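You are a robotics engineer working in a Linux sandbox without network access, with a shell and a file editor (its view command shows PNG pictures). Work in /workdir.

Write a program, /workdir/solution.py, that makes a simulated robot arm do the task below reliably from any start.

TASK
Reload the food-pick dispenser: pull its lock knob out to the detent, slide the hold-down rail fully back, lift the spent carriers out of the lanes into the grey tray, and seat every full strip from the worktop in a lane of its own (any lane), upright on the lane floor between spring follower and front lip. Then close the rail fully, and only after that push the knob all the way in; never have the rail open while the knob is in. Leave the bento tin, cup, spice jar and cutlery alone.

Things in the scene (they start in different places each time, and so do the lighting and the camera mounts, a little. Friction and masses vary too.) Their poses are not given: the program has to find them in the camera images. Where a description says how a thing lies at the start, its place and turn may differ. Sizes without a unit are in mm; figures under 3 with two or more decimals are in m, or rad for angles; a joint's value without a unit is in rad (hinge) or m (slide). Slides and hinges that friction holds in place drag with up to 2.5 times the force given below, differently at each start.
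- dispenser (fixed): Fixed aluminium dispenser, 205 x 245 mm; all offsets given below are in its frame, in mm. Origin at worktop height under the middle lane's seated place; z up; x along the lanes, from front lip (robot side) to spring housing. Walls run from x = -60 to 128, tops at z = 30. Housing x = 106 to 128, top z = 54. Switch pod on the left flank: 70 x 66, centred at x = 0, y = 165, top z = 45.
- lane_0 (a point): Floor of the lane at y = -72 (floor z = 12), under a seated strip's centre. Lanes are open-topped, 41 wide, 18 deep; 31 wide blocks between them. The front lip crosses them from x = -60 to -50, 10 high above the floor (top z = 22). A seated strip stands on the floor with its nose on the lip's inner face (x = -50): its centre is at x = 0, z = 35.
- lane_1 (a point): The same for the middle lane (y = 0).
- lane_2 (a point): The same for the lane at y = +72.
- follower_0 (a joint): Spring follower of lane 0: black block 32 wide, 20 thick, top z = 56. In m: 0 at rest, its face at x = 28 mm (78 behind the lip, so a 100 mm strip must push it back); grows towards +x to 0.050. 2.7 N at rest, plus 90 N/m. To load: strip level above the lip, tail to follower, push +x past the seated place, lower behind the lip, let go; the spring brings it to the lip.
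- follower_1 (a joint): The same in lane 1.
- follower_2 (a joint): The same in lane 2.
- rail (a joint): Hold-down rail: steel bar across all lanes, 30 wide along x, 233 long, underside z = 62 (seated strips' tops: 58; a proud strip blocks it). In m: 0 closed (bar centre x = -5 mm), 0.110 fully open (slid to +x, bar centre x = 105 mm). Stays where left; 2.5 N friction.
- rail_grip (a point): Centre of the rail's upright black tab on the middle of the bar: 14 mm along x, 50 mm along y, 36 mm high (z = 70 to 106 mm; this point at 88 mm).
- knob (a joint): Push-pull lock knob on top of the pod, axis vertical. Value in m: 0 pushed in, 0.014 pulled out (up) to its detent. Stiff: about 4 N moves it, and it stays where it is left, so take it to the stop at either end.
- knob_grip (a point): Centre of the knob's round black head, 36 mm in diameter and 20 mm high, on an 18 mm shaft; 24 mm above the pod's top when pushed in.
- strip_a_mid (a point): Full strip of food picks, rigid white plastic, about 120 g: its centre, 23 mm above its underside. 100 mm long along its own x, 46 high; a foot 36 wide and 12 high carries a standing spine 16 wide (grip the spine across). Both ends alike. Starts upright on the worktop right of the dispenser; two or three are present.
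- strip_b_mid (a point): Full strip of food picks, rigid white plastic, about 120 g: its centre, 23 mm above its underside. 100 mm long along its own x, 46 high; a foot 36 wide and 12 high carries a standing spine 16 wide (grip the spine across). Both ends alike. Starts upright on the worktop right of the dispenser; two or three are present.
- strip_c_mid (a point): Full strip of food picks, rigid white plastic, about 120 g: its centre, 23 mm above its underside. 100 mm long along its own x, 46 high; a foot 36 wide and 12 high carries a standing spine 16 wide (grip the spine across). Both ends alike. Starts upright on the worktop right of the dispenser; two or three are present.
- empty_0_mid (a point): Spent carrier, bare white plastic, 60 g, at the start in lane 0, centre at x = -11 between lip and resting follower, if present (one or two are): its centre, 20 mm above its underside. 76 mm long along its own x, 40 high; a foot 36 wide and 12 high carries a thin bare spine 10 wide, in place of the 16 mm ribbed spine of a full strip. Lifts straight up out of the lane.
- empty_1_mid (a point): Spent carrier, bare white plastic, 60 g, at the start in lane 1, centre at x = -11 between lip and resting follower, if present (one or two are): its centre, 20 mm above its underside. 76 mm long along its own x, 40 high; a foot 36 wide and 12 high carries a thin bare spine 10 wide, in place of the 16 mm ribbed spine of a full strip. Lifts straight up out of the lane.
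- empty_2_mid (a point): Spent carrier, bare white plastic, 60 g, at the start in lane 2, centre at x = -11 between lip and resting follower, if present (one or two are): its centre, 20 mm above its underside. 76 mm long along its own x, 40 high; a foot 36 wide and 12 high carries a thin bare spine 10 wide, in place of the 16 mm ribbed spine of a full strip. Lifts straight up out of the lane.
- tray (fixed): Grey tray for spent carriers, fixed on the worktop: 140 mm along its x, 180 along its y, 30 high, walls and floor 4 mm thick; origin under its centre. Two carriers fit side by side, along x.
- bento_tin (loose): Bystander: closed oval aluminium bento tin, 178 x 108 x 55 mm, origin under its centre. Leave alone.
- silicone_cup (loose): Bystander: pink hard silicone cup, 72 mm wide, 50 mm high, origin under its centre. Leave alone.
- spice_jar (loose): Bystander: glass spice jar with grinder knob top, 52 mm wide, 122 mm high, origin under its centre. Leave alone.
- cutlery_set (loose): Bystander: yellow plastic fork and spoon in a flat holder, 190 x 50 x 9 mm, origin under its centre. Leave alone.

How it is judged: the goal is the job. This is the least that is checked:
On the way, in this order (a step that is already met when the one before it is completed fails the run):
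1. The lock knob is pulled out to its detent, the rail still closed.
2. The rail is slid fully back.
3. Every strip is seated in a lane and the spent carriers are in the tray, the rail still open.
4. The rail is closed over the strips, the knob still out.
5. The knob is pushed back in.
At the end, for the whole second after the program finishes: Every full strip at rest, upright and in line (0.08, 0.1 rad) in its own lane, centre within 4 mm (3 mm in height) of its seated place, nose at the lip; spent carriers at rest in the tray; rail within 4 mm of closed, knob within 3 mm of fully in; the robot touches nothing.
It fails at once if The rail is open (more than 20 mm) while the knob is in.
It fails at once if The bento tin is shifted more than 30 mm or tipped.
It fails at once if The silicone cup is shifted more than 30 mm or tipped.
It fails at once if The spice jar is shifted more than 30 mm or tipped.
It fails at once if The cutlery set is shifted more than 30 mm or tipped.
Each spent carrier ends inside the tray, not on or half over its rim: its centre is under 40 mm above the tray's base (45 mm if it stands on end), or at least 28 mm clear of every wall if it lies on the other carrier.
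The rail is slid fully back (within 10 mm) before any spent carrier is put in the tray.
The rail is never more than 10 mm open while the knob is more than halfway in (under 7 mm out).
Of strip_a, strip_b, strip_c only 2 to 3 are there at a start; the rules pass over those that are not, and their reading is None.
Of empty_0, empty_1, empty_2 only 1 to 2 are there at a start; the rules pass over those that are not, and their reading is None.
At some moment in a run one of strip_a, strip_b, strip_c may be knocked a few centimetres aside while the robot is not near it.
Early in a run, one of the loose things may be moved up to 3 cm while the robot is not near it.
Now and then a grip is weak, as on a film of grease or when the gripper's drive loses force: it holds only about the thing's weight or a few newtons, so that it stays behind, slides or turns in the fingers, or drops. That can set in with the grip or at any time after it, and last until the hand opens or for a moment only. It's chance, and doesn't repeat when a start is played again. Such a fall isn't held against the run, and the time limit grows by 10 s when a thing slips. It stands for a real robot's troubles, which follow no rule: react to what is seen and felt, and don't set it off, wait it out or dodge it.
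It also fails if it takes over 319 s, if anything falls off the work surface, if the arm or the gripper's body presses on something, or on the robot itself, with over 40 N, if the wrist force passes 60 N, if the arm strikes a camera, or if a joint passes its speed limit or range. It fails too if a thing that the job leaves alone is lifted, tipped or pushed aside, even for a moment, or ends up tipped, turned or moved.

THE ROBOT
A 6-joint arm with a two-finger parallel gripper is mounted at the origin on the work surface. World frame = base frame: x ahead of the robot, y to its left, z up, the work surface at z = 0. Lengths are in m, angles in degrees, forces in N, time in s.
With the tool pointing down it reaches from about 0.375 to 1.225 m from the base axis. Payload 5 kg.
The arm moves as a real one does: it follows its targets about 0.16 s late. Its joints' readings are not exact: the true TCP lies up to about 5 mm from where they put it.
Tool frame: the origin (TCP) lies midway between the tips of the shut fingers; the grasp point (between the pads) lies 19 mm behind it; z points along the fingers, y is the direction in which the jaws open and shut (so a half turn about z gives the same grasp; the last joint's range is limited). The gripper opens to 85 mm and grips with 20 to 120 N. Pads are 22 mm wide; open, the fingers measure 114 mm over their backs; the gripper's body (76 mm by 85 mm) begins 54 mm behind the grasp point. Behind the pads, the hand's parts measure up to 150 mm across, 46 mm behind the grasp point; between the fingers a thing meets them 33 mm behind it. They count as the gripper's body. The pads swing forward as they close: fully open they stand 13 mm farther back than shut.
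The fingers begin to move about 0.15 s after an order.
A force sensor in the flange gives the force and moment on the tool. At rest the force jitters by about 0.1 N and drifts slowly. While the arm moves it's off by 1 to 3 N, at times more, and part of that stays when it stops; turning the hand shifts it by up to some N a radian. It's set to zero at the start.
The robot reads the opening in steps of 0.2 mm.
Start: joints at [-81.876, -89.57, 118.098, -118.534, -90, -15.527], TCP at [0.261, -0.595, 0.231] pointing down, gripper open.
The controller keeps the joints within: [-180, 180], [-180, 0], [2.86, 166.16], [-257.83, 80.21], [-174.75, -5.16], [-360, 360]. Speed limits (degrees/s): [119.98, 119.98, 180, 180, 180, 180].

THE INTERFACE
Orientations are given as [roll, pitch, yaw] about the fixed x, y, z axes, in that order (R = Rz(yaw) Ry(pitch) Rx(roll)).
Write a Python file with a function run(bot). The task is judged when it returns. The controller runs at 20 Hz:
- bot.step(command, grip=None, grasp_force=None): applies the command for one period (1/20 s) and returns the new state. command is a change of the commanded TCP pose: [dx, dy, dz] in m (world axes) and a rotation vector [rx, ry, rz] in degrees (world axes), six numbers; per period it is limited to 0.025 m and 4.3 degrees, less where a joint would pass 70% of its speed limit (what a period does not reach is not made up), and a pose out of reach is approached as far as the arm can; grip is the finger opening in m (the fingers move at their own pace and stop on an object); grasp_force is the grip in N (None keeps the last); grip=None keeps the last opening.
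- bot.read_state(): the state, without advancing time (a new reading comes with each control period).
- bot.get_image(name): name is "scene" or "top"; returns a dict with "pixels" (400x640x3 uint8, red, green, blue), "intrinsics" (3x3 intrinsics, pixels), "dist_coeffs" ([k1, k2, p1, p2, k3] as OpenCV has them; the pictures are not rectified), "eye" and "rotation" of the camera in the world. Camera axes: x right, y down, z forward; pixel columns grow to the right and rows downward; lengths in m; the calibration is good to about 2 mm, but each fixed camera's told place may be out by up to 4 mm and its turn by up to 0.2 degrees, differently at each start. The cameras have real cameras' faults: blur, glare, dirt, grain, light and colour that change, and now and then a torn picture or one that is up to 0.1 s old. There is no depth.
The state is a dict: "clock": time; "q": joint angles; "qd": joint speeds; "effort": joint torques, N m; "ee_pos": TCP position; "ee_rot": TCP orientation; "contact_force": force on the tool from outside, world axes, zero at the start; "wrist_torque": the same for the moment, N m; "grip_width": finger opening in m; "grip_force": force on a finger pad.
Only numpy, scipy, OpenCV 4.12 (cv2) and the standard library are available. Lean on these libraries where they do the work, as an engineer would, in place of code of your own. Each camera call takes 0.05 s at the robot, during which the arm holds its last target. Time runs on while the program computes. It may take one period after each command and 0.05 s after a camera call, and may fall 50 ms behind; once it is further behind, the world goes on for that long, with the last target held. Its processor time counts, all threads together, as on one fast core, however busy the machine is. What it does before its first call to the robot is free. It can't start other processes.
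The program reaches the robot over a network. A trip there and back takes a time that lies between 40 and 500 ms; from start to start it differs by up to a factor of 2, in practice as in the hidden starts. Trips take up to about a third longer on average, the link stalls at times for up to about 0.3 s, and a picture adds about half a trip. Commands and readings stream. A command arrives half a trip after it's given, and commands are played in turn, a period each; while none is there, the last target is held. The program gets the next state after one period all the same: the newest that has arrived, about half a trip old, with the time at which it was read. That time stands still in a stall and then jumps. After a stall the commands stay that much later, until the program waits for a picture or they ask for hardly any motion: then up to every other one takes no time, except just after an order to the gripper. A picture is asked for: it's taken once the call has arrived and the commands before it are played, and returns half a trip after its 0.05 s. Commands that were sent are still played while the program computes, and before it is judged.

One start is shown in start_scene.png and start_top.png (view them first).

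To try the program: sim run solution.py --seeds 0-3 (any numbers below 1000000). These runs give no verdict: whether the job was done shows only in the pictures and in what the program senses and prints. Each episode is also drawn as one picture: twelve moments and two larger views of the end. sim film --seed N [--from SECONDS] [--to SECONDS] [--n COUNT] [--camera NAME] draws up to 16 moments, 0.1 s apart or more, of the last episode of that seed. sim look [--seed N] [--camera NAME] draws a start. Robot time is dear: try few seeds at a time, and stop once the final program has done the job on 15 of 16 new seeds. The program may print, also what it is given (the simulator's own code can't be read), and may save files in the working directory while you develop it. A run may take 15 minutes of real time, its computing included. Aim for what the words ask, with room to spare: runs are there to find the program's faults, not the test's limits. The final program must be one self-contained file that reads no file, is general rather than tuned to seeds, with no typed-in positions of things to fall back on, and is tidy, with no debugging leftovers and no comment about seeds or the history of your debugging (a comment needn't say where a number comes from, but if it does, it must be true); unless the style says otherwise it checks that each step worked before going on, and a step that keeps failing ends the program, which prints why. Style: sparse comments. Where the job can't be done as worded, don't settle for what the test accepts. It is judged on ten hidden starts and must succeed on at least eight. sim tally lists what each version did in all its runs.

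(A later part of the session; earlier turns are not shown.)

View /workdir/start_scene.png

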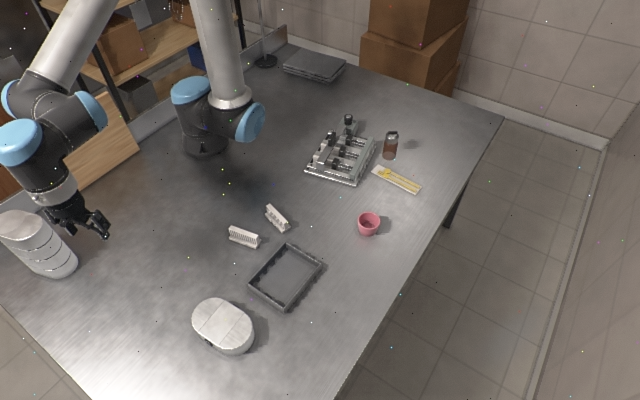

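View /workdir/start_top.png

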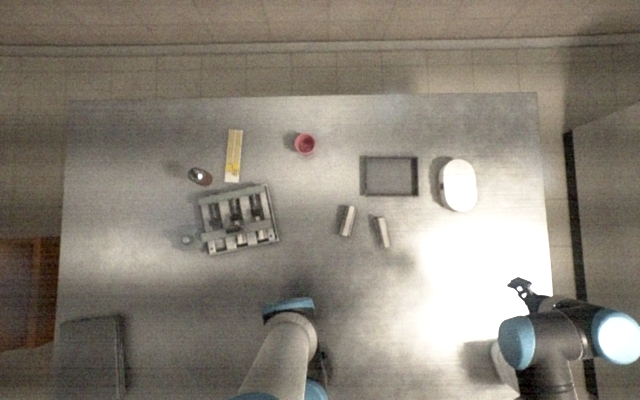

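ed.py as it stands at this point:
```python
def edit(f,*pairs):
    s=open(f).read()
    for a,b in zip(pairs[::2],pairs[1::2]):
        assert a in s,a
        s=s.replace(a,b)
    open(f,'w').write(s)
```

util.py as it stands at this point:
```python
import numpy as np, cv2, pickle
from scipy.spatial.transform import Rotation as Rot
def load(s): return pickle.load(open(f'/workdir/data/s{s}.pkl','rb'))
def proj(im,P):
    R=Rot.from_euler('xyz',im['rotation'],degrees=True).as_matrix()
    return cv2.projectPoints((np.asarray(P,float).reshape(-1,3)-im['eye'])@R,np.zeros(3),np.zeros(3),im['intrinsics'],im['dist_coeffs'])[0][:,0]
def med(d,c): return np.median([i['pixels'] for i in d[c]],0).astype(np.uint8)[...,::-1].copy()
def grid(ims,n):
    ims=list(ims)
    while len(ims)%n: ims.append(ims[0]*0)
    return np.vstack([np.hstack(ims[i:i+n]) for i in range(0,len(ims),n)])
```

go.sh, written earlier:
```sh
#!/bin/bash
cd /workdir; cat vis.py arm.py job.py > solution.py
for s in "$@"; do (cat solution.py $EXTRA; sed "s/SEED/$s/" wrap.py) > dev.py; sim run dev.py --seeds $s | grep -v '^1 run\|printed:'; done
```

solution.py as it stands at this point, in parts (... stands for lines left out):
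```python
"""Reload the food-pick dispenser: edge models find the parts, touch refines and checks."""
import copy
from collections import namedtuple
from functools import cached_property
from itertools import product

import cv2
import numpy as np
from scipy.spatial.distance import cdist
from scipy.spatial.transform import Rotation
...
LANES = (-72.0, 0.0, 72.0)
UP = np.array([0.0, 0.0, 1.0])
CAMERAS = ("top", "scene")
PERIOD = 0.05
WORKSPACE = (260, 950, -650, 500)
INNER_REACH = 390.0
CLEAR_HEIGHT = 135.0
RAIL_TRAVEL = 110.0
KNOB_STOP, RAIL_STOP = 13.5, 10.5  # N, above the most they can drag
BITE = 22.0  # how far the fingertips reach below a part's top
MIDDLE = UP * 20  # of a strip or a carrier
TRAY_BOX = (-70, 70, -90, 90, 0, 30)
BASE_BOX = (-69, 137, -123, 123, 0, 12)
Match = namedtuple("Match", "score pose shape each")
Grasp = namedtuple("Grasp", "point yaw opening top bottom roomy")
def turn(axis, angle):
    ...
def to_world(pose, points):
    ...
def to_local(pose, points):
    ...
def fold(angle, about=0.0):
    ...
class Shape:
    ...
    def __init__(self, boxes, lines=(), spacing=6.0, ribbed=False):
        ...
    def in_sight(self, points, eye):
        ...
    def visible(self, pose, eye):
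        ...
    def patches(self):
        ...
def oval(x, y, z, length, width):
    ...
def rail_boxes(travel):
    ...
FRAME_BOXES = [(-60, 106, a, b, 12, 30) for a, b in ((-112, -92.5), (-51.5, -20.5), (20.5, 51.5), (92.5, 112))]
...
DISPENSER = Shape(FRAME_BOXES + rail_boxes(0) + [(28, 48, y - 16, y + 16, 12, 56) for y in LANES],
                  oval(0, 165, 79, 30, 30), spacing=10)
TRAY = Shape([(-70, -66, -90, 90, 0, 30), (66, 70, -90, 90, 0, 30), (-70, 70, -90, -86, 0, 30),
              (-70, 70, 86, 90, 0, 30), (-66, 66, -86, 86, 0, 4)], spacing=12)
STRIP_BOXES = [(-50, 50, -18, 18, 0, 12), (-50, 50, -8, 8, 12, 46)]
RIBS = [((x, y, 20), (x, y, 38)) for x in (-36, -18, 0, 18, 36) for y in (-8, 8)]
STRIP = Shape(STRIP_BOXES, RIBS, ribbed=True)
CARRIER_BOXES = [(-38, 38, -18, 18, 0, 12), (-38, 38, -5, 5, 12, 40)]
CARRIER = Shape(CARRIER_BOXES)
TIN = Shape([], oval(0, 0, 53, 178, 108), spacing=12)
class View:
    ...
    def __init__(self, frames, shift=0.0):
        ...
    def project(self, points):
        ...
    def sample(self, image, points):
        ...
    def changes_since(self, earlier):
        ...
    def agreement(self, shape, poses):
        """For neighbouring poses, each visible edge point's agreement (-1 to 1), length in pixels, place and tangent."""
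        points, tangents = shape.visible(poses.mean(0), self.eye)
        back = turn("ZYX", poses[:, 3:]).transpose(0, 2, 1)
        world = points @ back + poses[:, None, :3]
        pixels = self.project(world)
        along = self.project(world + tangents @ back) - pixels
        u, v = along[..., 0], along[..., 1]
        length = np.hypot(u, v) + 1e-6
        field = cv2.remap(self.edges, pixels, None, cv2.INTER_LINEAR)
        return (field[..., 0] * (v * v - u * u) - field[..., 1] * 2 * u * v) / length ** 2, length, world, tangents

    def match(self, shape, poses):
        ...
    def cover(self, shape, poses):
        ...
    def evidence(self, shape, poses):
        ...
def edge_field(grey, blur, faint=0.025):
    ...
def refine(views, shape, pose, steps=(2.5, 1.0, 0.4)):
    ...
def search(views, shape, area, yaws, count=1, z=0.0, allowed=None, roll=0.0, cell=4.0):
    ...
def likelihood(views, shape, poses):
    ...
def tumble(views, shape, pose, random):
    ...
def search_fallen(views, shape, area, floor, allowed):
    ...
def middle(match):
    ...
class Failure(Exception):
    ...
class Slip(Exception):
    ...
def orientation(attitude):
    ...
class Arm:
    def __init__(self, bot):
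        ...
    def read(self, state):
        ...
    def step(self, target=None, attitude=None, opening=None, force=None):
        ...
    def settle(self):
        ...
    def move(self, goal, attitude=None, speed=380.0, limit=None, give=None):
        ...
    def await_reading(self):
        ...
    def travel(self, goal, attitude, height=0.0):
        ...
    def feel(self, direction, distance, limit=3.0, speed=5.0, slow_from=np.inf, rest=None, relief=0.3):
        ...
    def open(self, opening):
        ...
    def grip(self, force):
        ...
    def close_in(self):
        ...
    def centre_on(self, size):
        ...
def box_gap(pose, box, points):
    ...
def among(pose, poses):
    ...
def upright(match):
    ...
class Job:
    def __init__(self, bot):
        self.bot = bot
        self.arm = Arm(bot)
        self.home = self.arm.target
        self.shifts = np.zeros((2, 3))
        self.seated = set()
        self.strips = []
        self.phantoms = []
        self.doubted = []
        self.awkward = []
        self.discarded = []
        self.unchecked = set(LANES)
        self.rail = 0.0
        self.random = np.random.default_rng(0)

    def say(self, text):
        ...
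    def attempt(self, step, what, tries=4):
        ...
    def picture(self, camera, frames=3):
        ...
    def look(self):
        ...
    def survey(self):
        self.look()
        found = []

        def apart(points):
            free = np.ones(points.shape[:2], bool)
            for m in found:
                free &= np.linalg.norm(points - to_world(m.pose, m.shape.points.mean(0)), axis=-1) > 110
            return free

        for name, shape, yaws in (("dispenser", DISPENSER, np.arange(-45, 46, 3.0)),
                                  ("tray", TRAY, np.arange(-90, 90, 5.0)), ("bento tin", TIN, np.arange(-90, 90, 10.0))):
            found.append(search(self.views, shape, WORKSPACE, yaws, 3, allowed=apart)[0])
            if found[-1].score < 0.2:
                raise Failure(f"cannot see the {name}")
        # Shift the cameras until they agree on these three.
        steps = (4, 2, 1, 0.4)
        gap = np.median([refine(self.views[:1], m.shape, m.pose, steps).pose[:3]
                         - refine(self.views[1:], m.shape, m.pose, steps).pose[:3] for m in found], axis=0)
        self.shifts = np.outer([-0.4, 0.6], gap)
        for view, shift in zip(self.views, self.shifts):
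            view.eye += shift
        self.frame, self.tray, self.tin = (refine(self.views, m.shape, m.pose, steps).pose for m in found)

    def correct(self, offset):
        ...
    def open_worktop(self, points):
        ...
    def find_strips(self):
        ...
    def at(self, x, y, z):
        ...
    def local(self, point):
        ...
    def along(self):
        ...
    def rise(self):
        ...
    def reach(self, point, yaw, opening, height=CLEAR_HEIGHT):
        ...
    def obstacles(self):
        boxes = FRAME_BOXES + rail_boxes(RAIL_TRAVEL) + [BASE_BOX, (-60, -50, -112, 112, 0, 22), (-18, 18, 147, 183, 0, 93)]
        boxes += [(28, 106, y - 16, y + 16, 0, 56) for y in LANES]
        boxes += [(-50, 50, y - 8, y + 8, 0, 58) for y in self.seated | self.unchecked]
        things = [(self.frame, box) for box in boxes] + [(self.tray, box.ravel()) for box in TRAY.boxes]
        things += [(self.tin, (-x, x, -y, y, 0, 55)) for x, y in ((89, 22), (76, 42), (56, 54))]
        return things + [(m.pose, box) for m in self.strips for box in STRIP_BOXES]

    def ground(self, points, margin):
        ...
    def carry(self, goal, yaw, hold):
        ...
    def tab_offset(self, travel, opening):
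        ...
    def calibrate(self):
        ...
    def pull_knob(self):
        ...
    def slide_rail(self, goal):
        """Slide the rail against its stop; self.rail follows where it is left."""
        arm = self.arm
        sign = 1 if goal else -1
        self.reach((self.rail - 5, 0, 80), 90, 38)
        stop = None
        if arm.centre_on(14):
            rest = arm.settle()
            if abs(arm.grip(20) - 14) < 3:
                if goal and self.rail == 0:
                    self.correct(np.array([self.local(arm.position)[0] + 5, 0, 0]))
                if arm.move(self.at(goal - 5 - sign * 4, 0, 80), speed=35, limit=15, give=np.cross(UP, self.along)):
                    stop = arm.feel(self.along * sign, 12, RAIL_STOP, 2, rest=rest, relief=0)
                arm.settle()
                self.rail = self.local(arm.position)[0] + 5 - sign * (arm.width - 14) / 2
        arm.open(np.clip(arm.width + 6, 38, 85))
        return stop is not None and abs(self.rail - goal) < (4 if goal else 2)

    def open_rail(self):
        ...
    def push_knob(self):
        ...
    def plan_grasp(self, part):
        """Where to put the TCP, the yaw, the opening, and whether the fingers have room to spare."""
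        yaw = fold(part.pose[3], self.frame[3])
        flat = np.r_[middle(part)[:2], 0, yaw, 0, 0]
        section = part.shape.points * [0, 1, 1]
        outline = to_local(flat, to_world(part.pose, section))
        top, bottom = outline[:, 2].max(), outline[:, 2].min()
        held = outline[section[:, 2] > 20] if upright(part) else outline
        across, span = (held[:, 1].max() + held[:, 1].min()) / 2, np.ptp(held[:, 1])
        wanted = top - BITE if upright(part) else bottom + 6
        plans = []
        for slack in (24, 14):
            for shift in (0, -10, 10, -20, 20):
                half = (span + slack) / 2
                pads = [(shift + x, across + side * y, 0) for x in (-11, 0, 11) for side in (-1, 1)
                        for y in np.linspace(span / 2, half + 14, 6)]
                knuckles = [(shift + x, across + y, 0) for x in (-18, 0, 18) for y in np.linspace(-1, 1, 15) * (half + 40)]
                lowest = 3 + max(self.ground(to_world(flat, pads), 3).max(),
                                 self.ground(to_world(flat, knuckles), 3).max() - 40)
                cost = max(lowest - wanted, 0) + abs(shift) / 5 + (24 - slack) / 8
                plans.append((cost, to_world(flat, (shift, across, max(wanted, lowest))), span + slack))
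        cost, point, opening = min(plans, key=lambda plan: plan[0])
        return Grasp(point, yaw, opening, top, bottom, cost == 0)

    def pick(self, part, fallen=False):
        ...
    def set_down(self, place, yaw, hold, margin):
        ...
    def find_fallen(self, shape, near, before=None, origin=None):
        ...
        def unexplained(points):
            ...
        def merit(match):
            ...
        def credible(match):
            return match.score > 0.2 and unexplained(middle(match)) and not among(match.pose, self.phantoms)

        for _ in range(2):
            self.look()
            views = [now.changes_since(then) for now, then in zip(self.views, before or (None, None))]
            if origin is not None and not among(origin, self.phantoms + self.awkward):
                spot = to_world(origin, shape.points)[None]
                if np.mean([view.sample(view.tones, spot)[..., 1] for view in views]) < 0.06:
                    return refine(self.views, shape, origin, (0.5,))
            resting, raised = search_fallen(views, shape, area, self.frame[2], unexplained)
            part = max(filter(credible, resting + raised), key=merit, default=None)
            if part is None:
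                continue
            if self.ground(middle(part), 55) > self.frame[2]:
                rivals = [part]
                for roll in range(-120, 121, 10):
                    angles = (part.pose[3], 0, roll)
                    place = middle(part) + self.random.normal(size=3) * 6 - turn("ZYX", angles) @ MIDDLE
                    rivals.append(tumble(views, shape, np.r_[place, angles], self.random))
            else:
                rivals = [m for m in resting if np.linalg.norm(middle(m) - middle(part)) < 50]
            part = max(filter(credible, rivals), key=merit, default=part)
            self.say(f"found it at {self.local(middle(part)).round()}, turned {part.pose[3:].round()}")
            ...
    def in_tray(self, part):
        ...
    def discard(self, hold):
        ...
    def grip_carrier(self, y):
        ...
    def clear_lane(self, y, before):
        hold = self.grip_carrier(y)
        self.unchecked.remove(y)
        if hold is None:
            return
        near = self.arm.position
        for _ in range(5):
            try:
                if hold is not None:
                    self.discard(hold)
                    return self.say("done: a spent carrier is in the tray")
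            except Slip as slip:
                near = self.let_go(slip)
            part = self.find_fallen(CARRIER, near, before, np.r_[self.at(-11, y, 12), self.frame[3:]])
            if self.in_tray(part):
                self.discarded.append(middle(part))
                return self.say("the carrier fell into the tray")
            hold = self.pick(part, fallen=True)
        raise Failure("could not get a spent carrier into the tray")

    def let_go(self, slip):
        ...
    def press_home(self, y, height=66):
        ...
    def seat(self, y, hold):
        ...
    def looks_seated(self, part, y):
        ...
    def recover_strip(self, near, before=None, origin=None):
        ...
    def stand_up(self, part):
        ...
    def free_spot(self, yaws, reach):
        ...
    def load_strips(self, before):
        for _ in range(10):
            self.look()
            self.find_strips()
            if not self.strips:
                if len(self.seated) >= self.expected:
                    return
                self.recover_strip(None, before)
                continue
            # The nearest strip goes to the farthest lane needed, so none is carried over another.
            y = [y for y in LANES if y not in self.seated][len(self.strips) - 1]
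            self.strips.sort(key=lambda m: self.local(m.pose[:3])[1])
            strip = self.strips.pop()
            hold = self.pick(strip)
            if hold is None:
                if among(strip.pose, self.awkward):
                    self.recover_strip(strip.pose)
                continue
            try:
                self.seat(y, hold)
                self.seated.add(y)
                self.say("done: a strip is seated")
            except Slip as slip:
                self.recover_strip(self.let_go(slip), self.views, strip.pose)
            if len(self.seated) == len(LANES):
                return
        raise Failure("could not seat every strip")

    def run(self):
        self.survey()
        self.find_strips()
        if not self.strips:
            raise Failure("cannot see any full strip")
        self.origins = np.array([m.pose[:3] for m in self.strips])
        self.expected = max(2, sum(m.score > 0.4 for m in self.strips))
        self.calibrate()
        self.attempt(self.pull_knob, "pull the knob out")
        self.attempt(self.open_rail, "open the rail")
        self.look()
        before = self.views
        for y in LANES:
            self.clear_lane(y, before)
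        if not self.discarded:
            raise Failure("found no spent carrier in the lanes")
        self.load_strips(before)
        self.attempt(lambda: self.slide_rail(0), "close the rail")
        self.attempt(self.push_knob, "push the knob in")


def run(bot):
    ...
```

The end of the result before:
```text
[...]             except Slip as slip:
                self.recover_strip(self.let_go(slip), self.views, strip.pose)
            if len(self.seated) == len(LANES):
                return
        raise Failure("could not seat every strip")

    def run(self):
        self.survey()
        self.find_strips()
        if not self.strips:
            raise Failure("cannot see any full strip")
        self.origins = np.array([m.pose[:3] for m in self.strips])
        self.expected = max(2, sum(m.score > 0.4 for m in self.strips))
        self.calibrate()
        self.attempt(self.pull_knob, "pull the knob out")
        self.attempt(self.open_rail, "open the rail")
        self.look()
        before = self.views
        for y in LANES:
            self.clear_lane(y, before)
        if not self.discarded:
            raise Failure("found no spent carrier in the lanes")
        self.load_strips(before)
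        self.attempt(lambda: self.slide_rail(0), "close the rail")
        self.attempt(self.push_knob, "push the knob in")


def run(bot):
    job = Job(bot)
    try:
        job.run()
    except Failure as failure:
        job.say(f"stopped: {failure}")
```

```bash
cd /workdir; python3 - <<'E'
from ed import edit
edit('vis.py','For neighbouring poses, each visible edge point\'s agreement (-1 to 1), length in pixels, place and tangent.','For neighbouring poses: each visible edge point\'s agreement (-1 to 1), apparent length, place, tangent.',
'"""For neighbouring poses: each','"""For nearby poses: each',"import copy\n","import copy\n")
edit('job.py','''                                  ("tray", TRAY, np.arange(-90, 90, 5.0)), ("bento''','''                                  ("tray", TRAY, np.arange(-90, 90, 5.0)),
                                  ("bento''',
"        boxes = FRAME_BOXES + rail_boxes(RAIL_TRAVEL) + [BASE_BOX, (-60, -50, -112, 112, 0, 22), (-18, 18, 147, 183, 0, 93)]",
"        lip, knob = (-60, -50, -112, 112, 0, 22), (-18, 18, 147, 183, 0, 93)\n        boxes = FRAME_BOXES + rail_boxes(RAIL_TRAVEL) + [BASE_BOX, lip, knob]",
"(-18, 0, 18) for y in","(-18, 0, 18)\n                            for y in",
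"(self.rail - 5, 0, 80)","(self.rail - 5, 0, 86)","sign * 4, 0, 80)","sign * 4, 0, 86)","arm.width + 6, 38, 85","arm.width + 6, 28, 85",
"self.phantoms = []\n","self.phantoms = []  # poses at which the fingers found nothing\n",
"self.doubted = []\n","self.doubted = []  # poses already given a second look\n",
"self.awkward = []\n","self.awkward = []  # poses at which the part did not feel as it looked\n",
'''                    return self.say("done: a spent carrier is in the tray")''','''                    self.say("done: a spent carrier is in the tray")
                    return''',
'''                return self.say("the carrier fell into the tray")''','''                self.say("the carrier fell into the tray")
                return''',
"        before = self.views\n","        self.find_strips()\n        before = self.views\n",
'''self.say(f"found it at {self.local(middle(part)).round()}, turned {part.pose[3:].round()}")''','''self.say("found the part " + ("standing" if upright(part) else "tipped over"))''')
E
./go.sh; awk 'length>120' solution.py; sim run solution.py --seeds 1000-1003
```

```text
seed 1000: ran (193.73 s, 3.06 s of it while the program computed)
  peaks (forces smoothed over 0.04 s; joint_speed as a share of its limit): {'wrist_N': 26.31, 'joint_speed': 0.54}
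  printed:
     28.6 s  done: pull the knob out
     46.8 s  done: open the rail
     65.5 s  done: a spent carrier is in the tray
    106.2 s  done: a strip is seated
    138.6 s  done: a strip is seated
    170.0 s  done: a strip is seated
    184.3 s  done: close the rail
    192.3 s  done: push the knob in
seed 1001: ran (189.82 s, 3.32 s of it while the program computed)
  peaks (forces smoothed over 0.04 s; joint_speed as a share of its limit): {'wrist_N': 27.24, 'joint_speed': 0.48}
  printed:
     30.3 s  done: pull the knob out
     48.9 s  done: open the rail
     68.4 s  done: a spent carrier is in the tray
    109.1 s  done: a strip is seated
    125.5 s  lost hold of a part: the grip went weak
    158.8 s  done: a strip is seated
    179.9 s  done: close the rail
    188.3 s  done: push the knob in
seed 1002: ran (195.01 s, 3.11 s of it while the program computed)
  peaks (forces smoothed over 0.04 s; joint_speed as a share of its limit): {'wrist_N': 23.06, 'joint_speed': 0.49}
  printed:
     29.4 s  done: pull the knob out
     47.2 s  done: open the rail
     69.8 s  done: a spent carrier is in the tray
    107.5 s  done: a strip is seated
    139.6 s  done: a strip is seated
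    171.4 s  done: a strip is seated
    185.6 s  done: close the rail
    193.6 s  done: push the knob in
seed 1003: ran (170.83 s, 3.05 s of it while the program computed)
  peaks (forces smoothed over 0.04 s; joint_speed as a share of its limit): {'wrist_N': 28.04, 'joint_speed': 0.5}
  printed:
     29.0 s  done: pull the knob out
     47.7 s  done: open the rail
     66.8 s  done: a spent carrier is in the tray
    108.8 s  done: a strip is seated
    140.8 s  done: a strip is seated
    161.2 s  done: close the rail
    169.4 s  done: push the knob in
seed 1000 drawn, picture: /workdir/pics/film_49_1000.png
seed 1001 drawn, picture: /workdir/pics/film_49_1001.png
seed 1002 drawn, picture: /workdir/pics/film_49_1002.png
seed 1003 drawn, picture: /workdir/pics/film_49_1003.png
4 run
```

```bash
cd /workdir; sim run solution.py --seeds 1004-1009 | grep -v 'printed:'
```

```text
seed 1004: ran (206.08 s, 3.03 s of it while the program computed)
  peaks (forces smoothed over 0.04 s; joint_speed as a share of its limit): {'wrist_N': 30.92, 'joint_speed': 0.5}
     30.2 s  done: pull the knob out
     48.6 s  done: open the rail
     68.7 s  done: a spent carrier is in the tray
     77.6 s  lost hold of a part: the grip went weak
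    105.6 s  done: a spent carrier is in the tray
    143.5 s  done: a strip is seated
    175.7 s  done: a strip is seated
    196.6 s  done: close the rail
    204.7 s  done: push the knob in
seed 1005: ran (207.83 s, 3.24 s of it while the program computed)
  peaks (forces smoothed over 0.04 s; joint_speed as a share of its limit): {'wrist_N': 24.04, 'joint_speed': 0.49}
     29.4 s  done: pull the knob out
     47.3 s  done: open the rail
     67.1 s  done: a spent carrier is in the tray
     81.2 s  done: a spent carrier is in the tray
    119.3 s  done: a strip is seated
    151.9 s  done: a strip is seated
    183.9 s  done: a strip is seated
    198.1 s  done: close the rail
    206.4 s  done: push the knob in
seed 1006: ran (186.11 s, 4.06 s of it while the program computed)
  peaks (forces smoothed over 0.04 s; joint_speed as a share of its limit): {'wrist_N': 25.27, 'joint_speed': 0.54}
     28.5 s  done: pull the knob out
     46.4 s  done: open the rail
     65.7 s  done: a spent carrier is in the tray
     90.8 s  lost hold of a part: the grip went weak
     94.1 s  found the part standing
    124.6 s  done: a strip is seated
    156.0 s  done: a strip is seated
    176.7 s  done: close the rail
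    184.7 s  done: push the knob in
seed 1007: ran (230.19 s, 3.01 s of it while the program computed)
  peaks (forces smoothed over 0.04 s; joint_speed as a share of its limit): {'wrist_N': 24.7, 'joint_speed': 0.48}
     30.2 s  done: pull the knob out
     48.3 s  done: open the rail
     67.6 s  done: a spent carrier is in the tray
     79.1 s  lost hold of a part: the grip went weak
    107.9 s  done: a spent carrier is in the tray
    140.2 s  done: a strip is seated
    173.8 s  done: a strip is seated
    206.2 s  done: a strip is seated
    220.6 s  done: close the rail
    228.8 s  done: push the knob in
seed 1008: ran (196.73 s, 2.92 s of it while the program computed)
  peaks (forces smoothed over 0.04 s; joint_speed as a share of its limit): {'wrist_N': 30.16, 'joint_speed': 0.51}
     29.5 s  done: pull the knob out
     47.5 s  done: open the rail
     74.0 s  done: a spent carrier is in the tray
    107.4 s  done: a strip is seated
    140.0 s  done: a strip is seated
    172.7 s  done: a strip is seated
    187.1 s  done: close the rail
    195.3 s  done: push the knob in
seed 1009: ran (175.8 s, 2.96 s of it while the program computed)
  peaks (forces smoothed over 0.04 s; joint_speed as a share of its limit): {'wrist_N': 29.4, 'joint_speed': 0.53}
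     29.4 s  done: pull the knob out
     47.7 s  done: open the rail
     72.3 s  done: a spent carrier is in the tray
    111.9 s  done: a strip is seated
    145.3 s  done: a strip is seated
    166.0 s  done: close the rail
    174.3 s  done: push the knob in
seed 1004 drawn, picture: /workdir/pics/film_55_1004.png
seed 1005 drawn, picture: /workdir/pics/film_55_1005.png
seed 1006 drawn, picture: /workdir/pics/film_55_1006.png
seed 1007 drawn, picture: /workdir/pics/film_55_1007.png
seed 1008 drawn, picture: /workdir/pics/film_55_1008.png
seed 1009 drawn, picture: /workdir/pics/film_55_1009.png
6 run
```

```bash
cd /workdir; sim run solution.py --seeds 1010-1015 | grep -v 'printed:'; sim tally | tail -2; python3 - <<'E'
from util import *
import glob
for k in (0,1):
    ims=[]
    for s in range(1000+8*k,1008+8*k):
        im=cv2.imread(glob.glob(f'pics/film_*_{s}.png')[0])
        a=cv2.resize(np.hstack([im[790:1030,110:470],im[790:1030,760:1060]]),None,fx=1.5,fy=1.5,interpolation=cv2.INTER_CUBIC); cv2.putText(a,str(s),(5,22),0,.8,(0,255,255),2); ims.append(a)
    cv2.imwrite(f'pics/end{k}.png',grid(ims,2))
E
```

View /workdir/pics/end0.png

View /workdir/pics/end1.png

```text
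seed 1010: ran (168.98 s, 3.07 s of it while the program computed)
  peaks (forces smoothed over 0.04 s; joint_speed as a share of its limit): {'wrist_N': 22.5, 'joint_speed': 0.49}
     28.6 s  done: pull the knob out
     46.5 s  done: open the rail
     66.1 s  done: a spent carrier is in the tray
    106.3 s  done: a strip is seated
    138.8 s  done: a strip is seated
    159.5 s  done: close the rail
    167.6 s  done: push the knob in
seed 1011: ran (208.09 s, 3.04 s of it while the program computed)
  peaks (forces smoothed over 0.04 s; joint_speed as a share of its limit): {'wrist_N': 28.52, 'joint_speed': 0.49}
     29.8 s  done: pull the knob out
     47.6 s  done: open the rail
     67.5 s  done: a spent carrier is in the tray
     81.8 s  done: a spent carrier is in the tray
    120.3 s  done: a strip is seated
    152.7 s  done: a strip is seated
    184.5 s  done: a strip is seated
    198.6 s  done: close the rail
    206.7 s  done: push the knob in
seed 1012: ran (205.49 s, 2.99 s of it while the program computed)
  peaks (forces smoothed over 0.04 s; joint_speed as a share of its limit): {'wrist_N': 23.11, 'joint_speed': 0.59}
     29.6 s  done: pull the knob out
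     47.5 s  done: open the rail
     66.8 s  done: a spent carrier is in the tray
     84.3 s  done: a spent carrier is in the tray
    116.0 s  done: a strip is seated
    149.1 s  done: a strip is seated
    181.9 s  done: a strip is seated
    196.0 s  done: close the rail
    204.1 s  done: push the knob in
seed 1013: ran (171.32 s, 3.09 s of it while the program computed)
  peaks (forces smoothed over 0.04 s; joint_speed as a share of its limit): {'wrist_N': 30.62, 'joint_speed': 0.52}
     29.3 s  done: pull the knob out
     47.1 s  done: open the rail
     66.8 s  done: a spent carrier is in the tray
    108.2 s  done: a strip is seated
    141.3 s  done: a strip is seated
    161.9 s  done: close the rail
    169.9 s  done: push the knob in
seed 1014: ran (199.03 s, 3.06 s of it while the program computed)
  peaks (forces smoothed over 0.04 s; joint_speed as a share of its limit): {'wrist_N': 25.92, 'joint_speed': 0.51}
     30.2 s  done: pull the knob out
     49.0 s  done: open the rail
     72.3 s  done: a spent carrier is in the tray
    110.9 s  done: a strip is seated
    142.9 s  done: a strip is seated
    175.2 s  done: a strip is seated
    189.4 s  done: close the rail
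    197.6 s  done: push the knob in
seed 1015: ran (170.92 s, 2.67 s of it while the program computed)
  peaks (forces smoothed over 0.04 s; joint_speed as a share of its limit): {'wrist_N': 26.32, 'joint_speed': 0.51}
     28.7 s  done: pull the knob out
     46.2 s  done: open the rail
     69.0 s  done: a spent carrier is in the tray
    107.5 s  done: a strip is seated
    140.8 s  done: a strip is seated
    161.3 s  done: close the rail
    169.5 s  done: push the knob in
seed 1010 drawn, picture: /workdir/pics/film_61_1010.png
seed 1011 drawn, picture: /workdir/pics/film_61_1011.png
seed 1012 drawn, picture: /workdir/pics/film_61_1012.png
seed 1013 drawn, picture: /workdir/pics/film_61_1013.png
seed 1014 drawn, picture: /workdir/pics/film_61_1014.png
seed 1015 drawn, picture: /workdir/pics/film_61_1015.png
6 run
version 23, dev.py: 1 runs, on seeds 13; peak wrist force 32 N, highest fall 53 mm, largest shift of a thing to be left alone 0 mm
version 24, solution.py as it stands: 16 runs, on seeds 1000-1015; peak wrist force 31 N, highest fall 0 mm, largest shift of a thing to be left alone 0 mm
```

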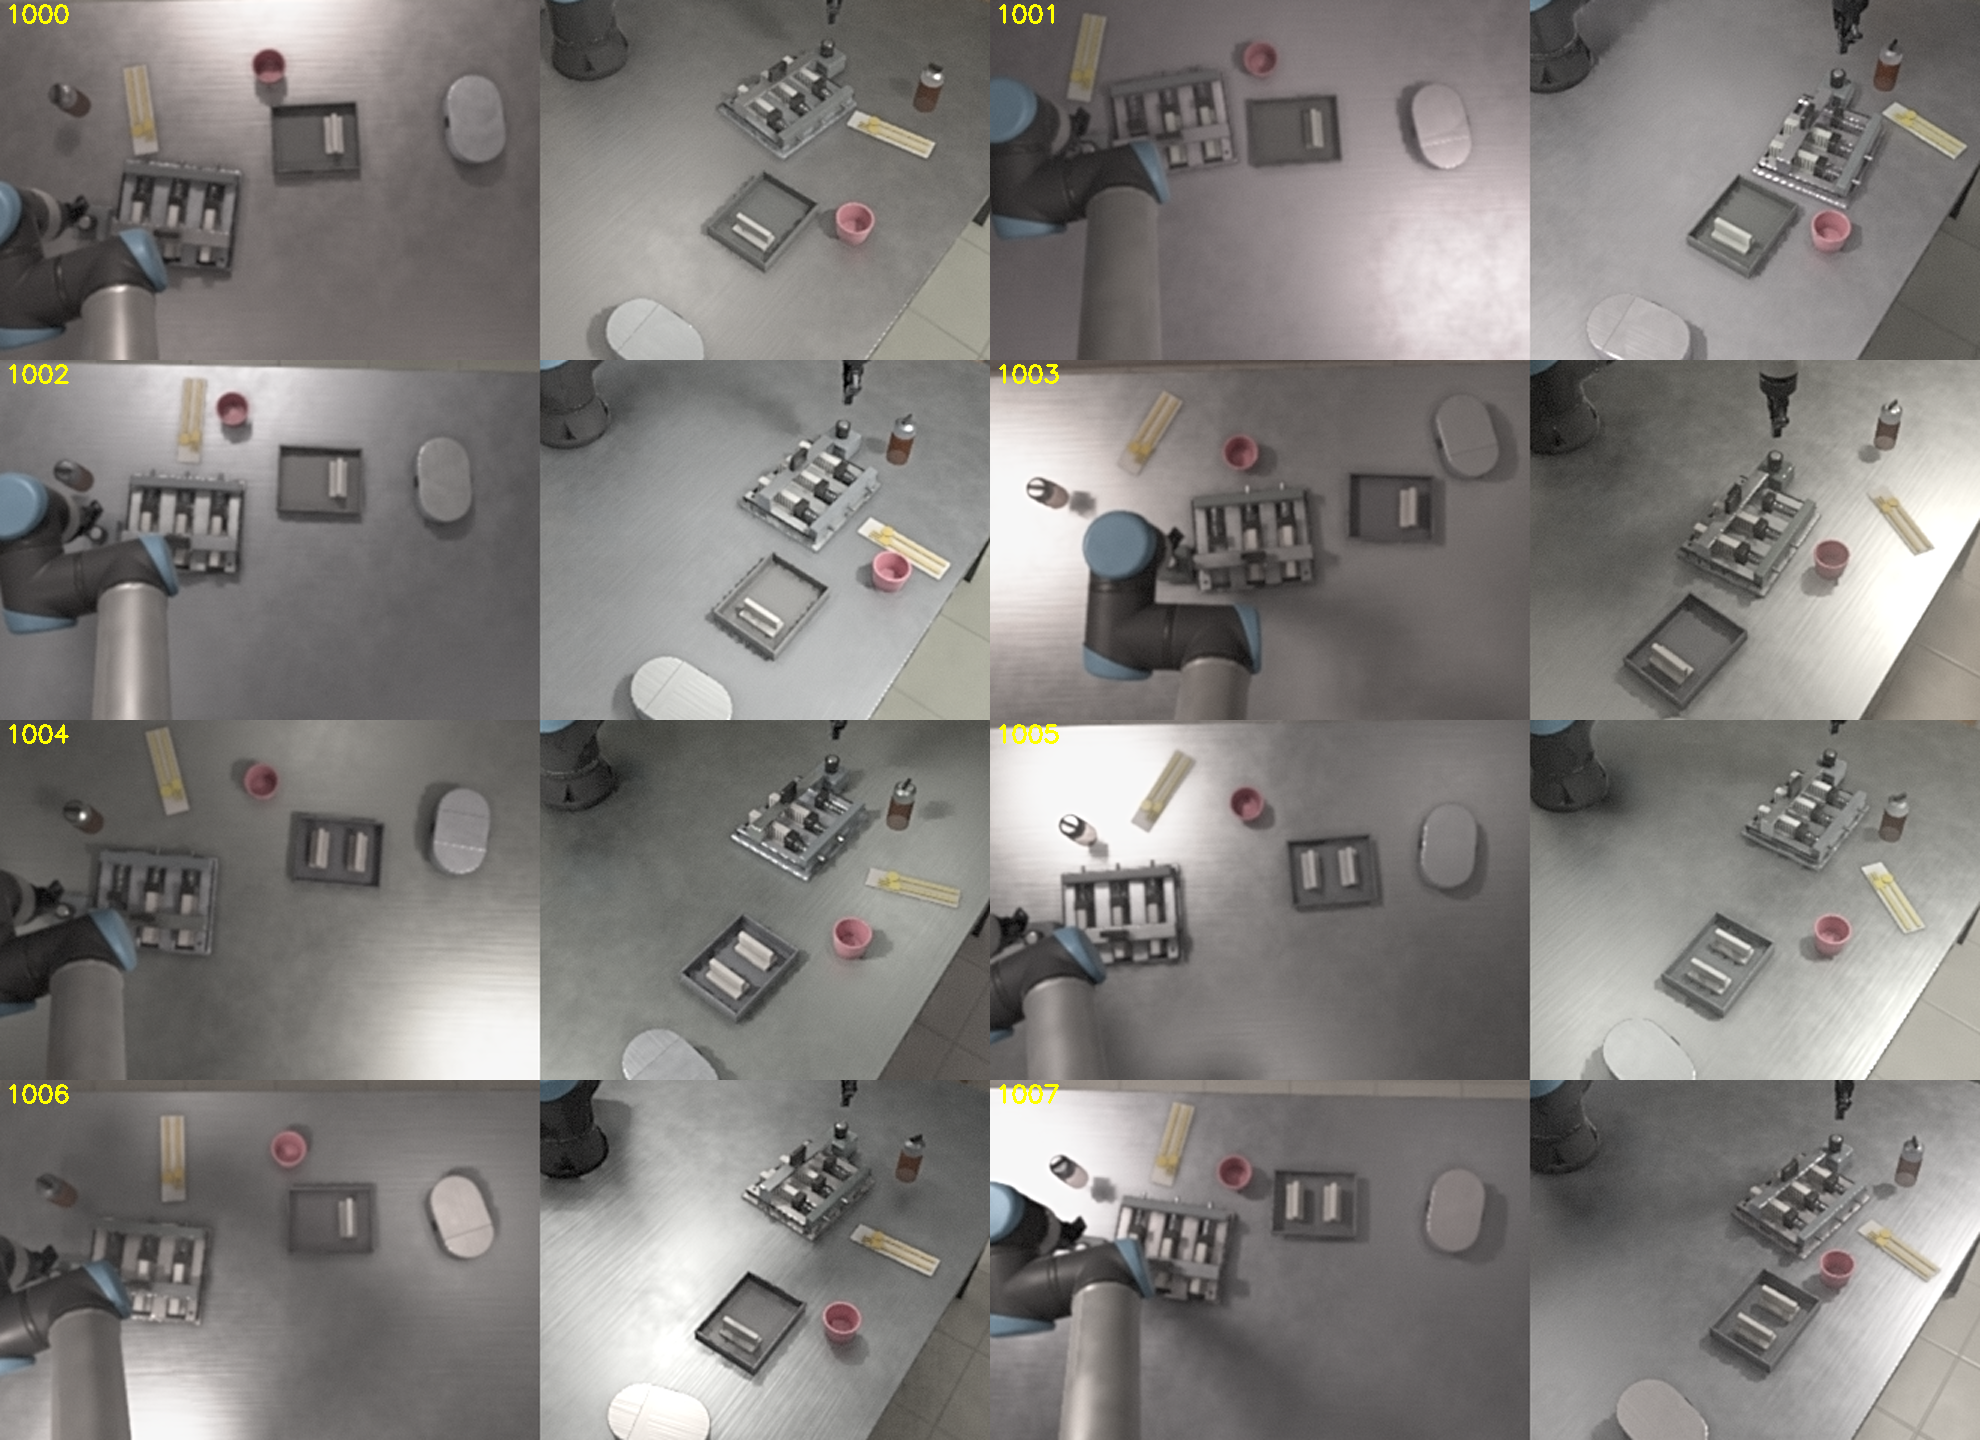

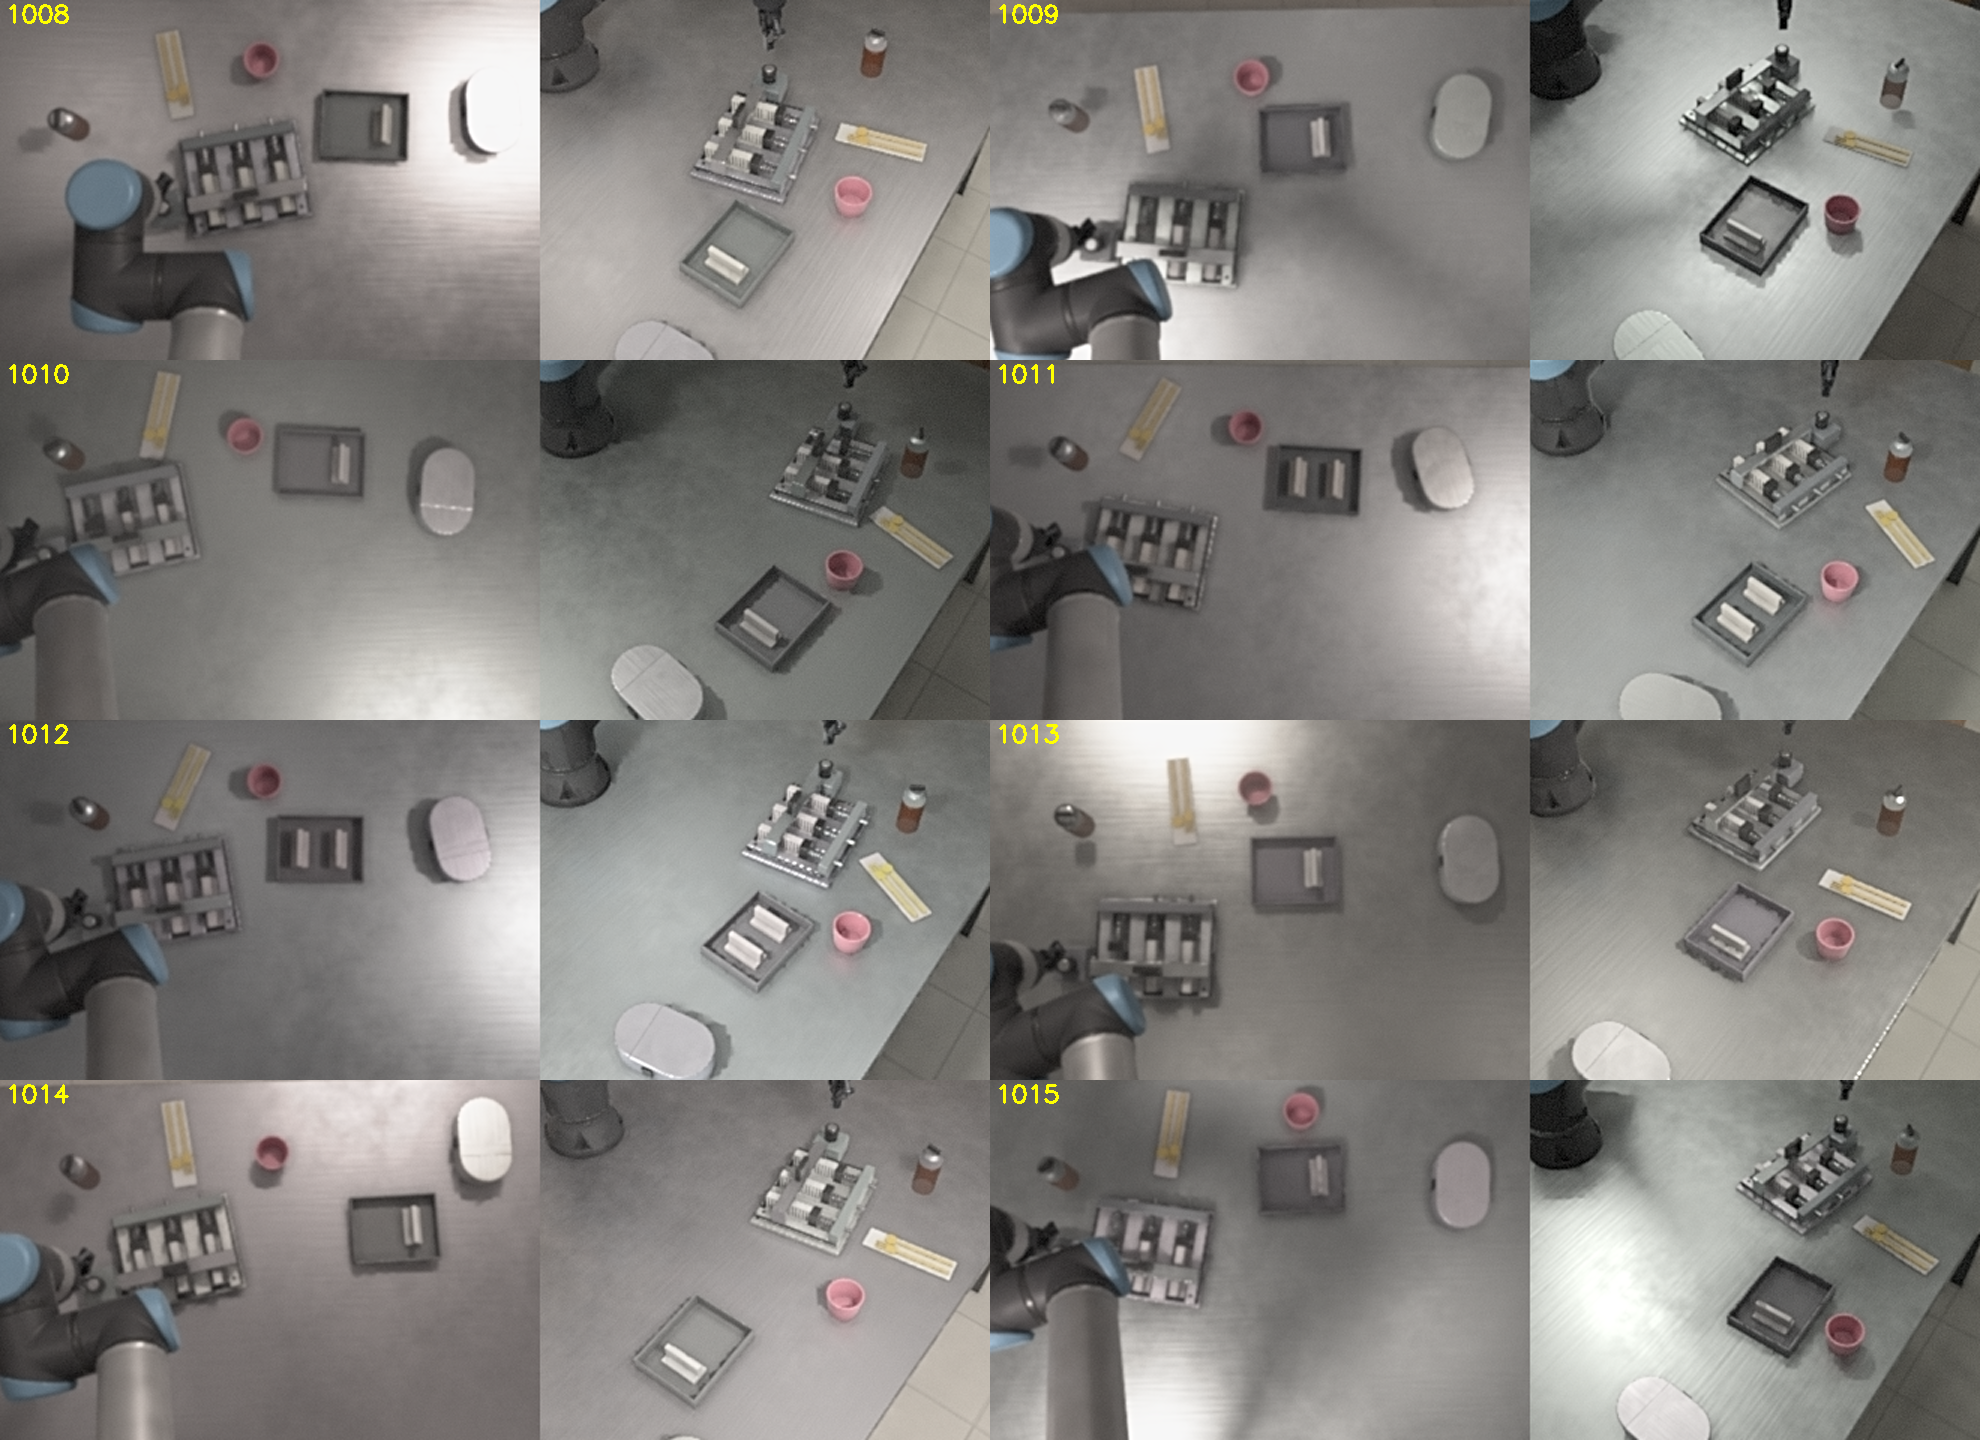

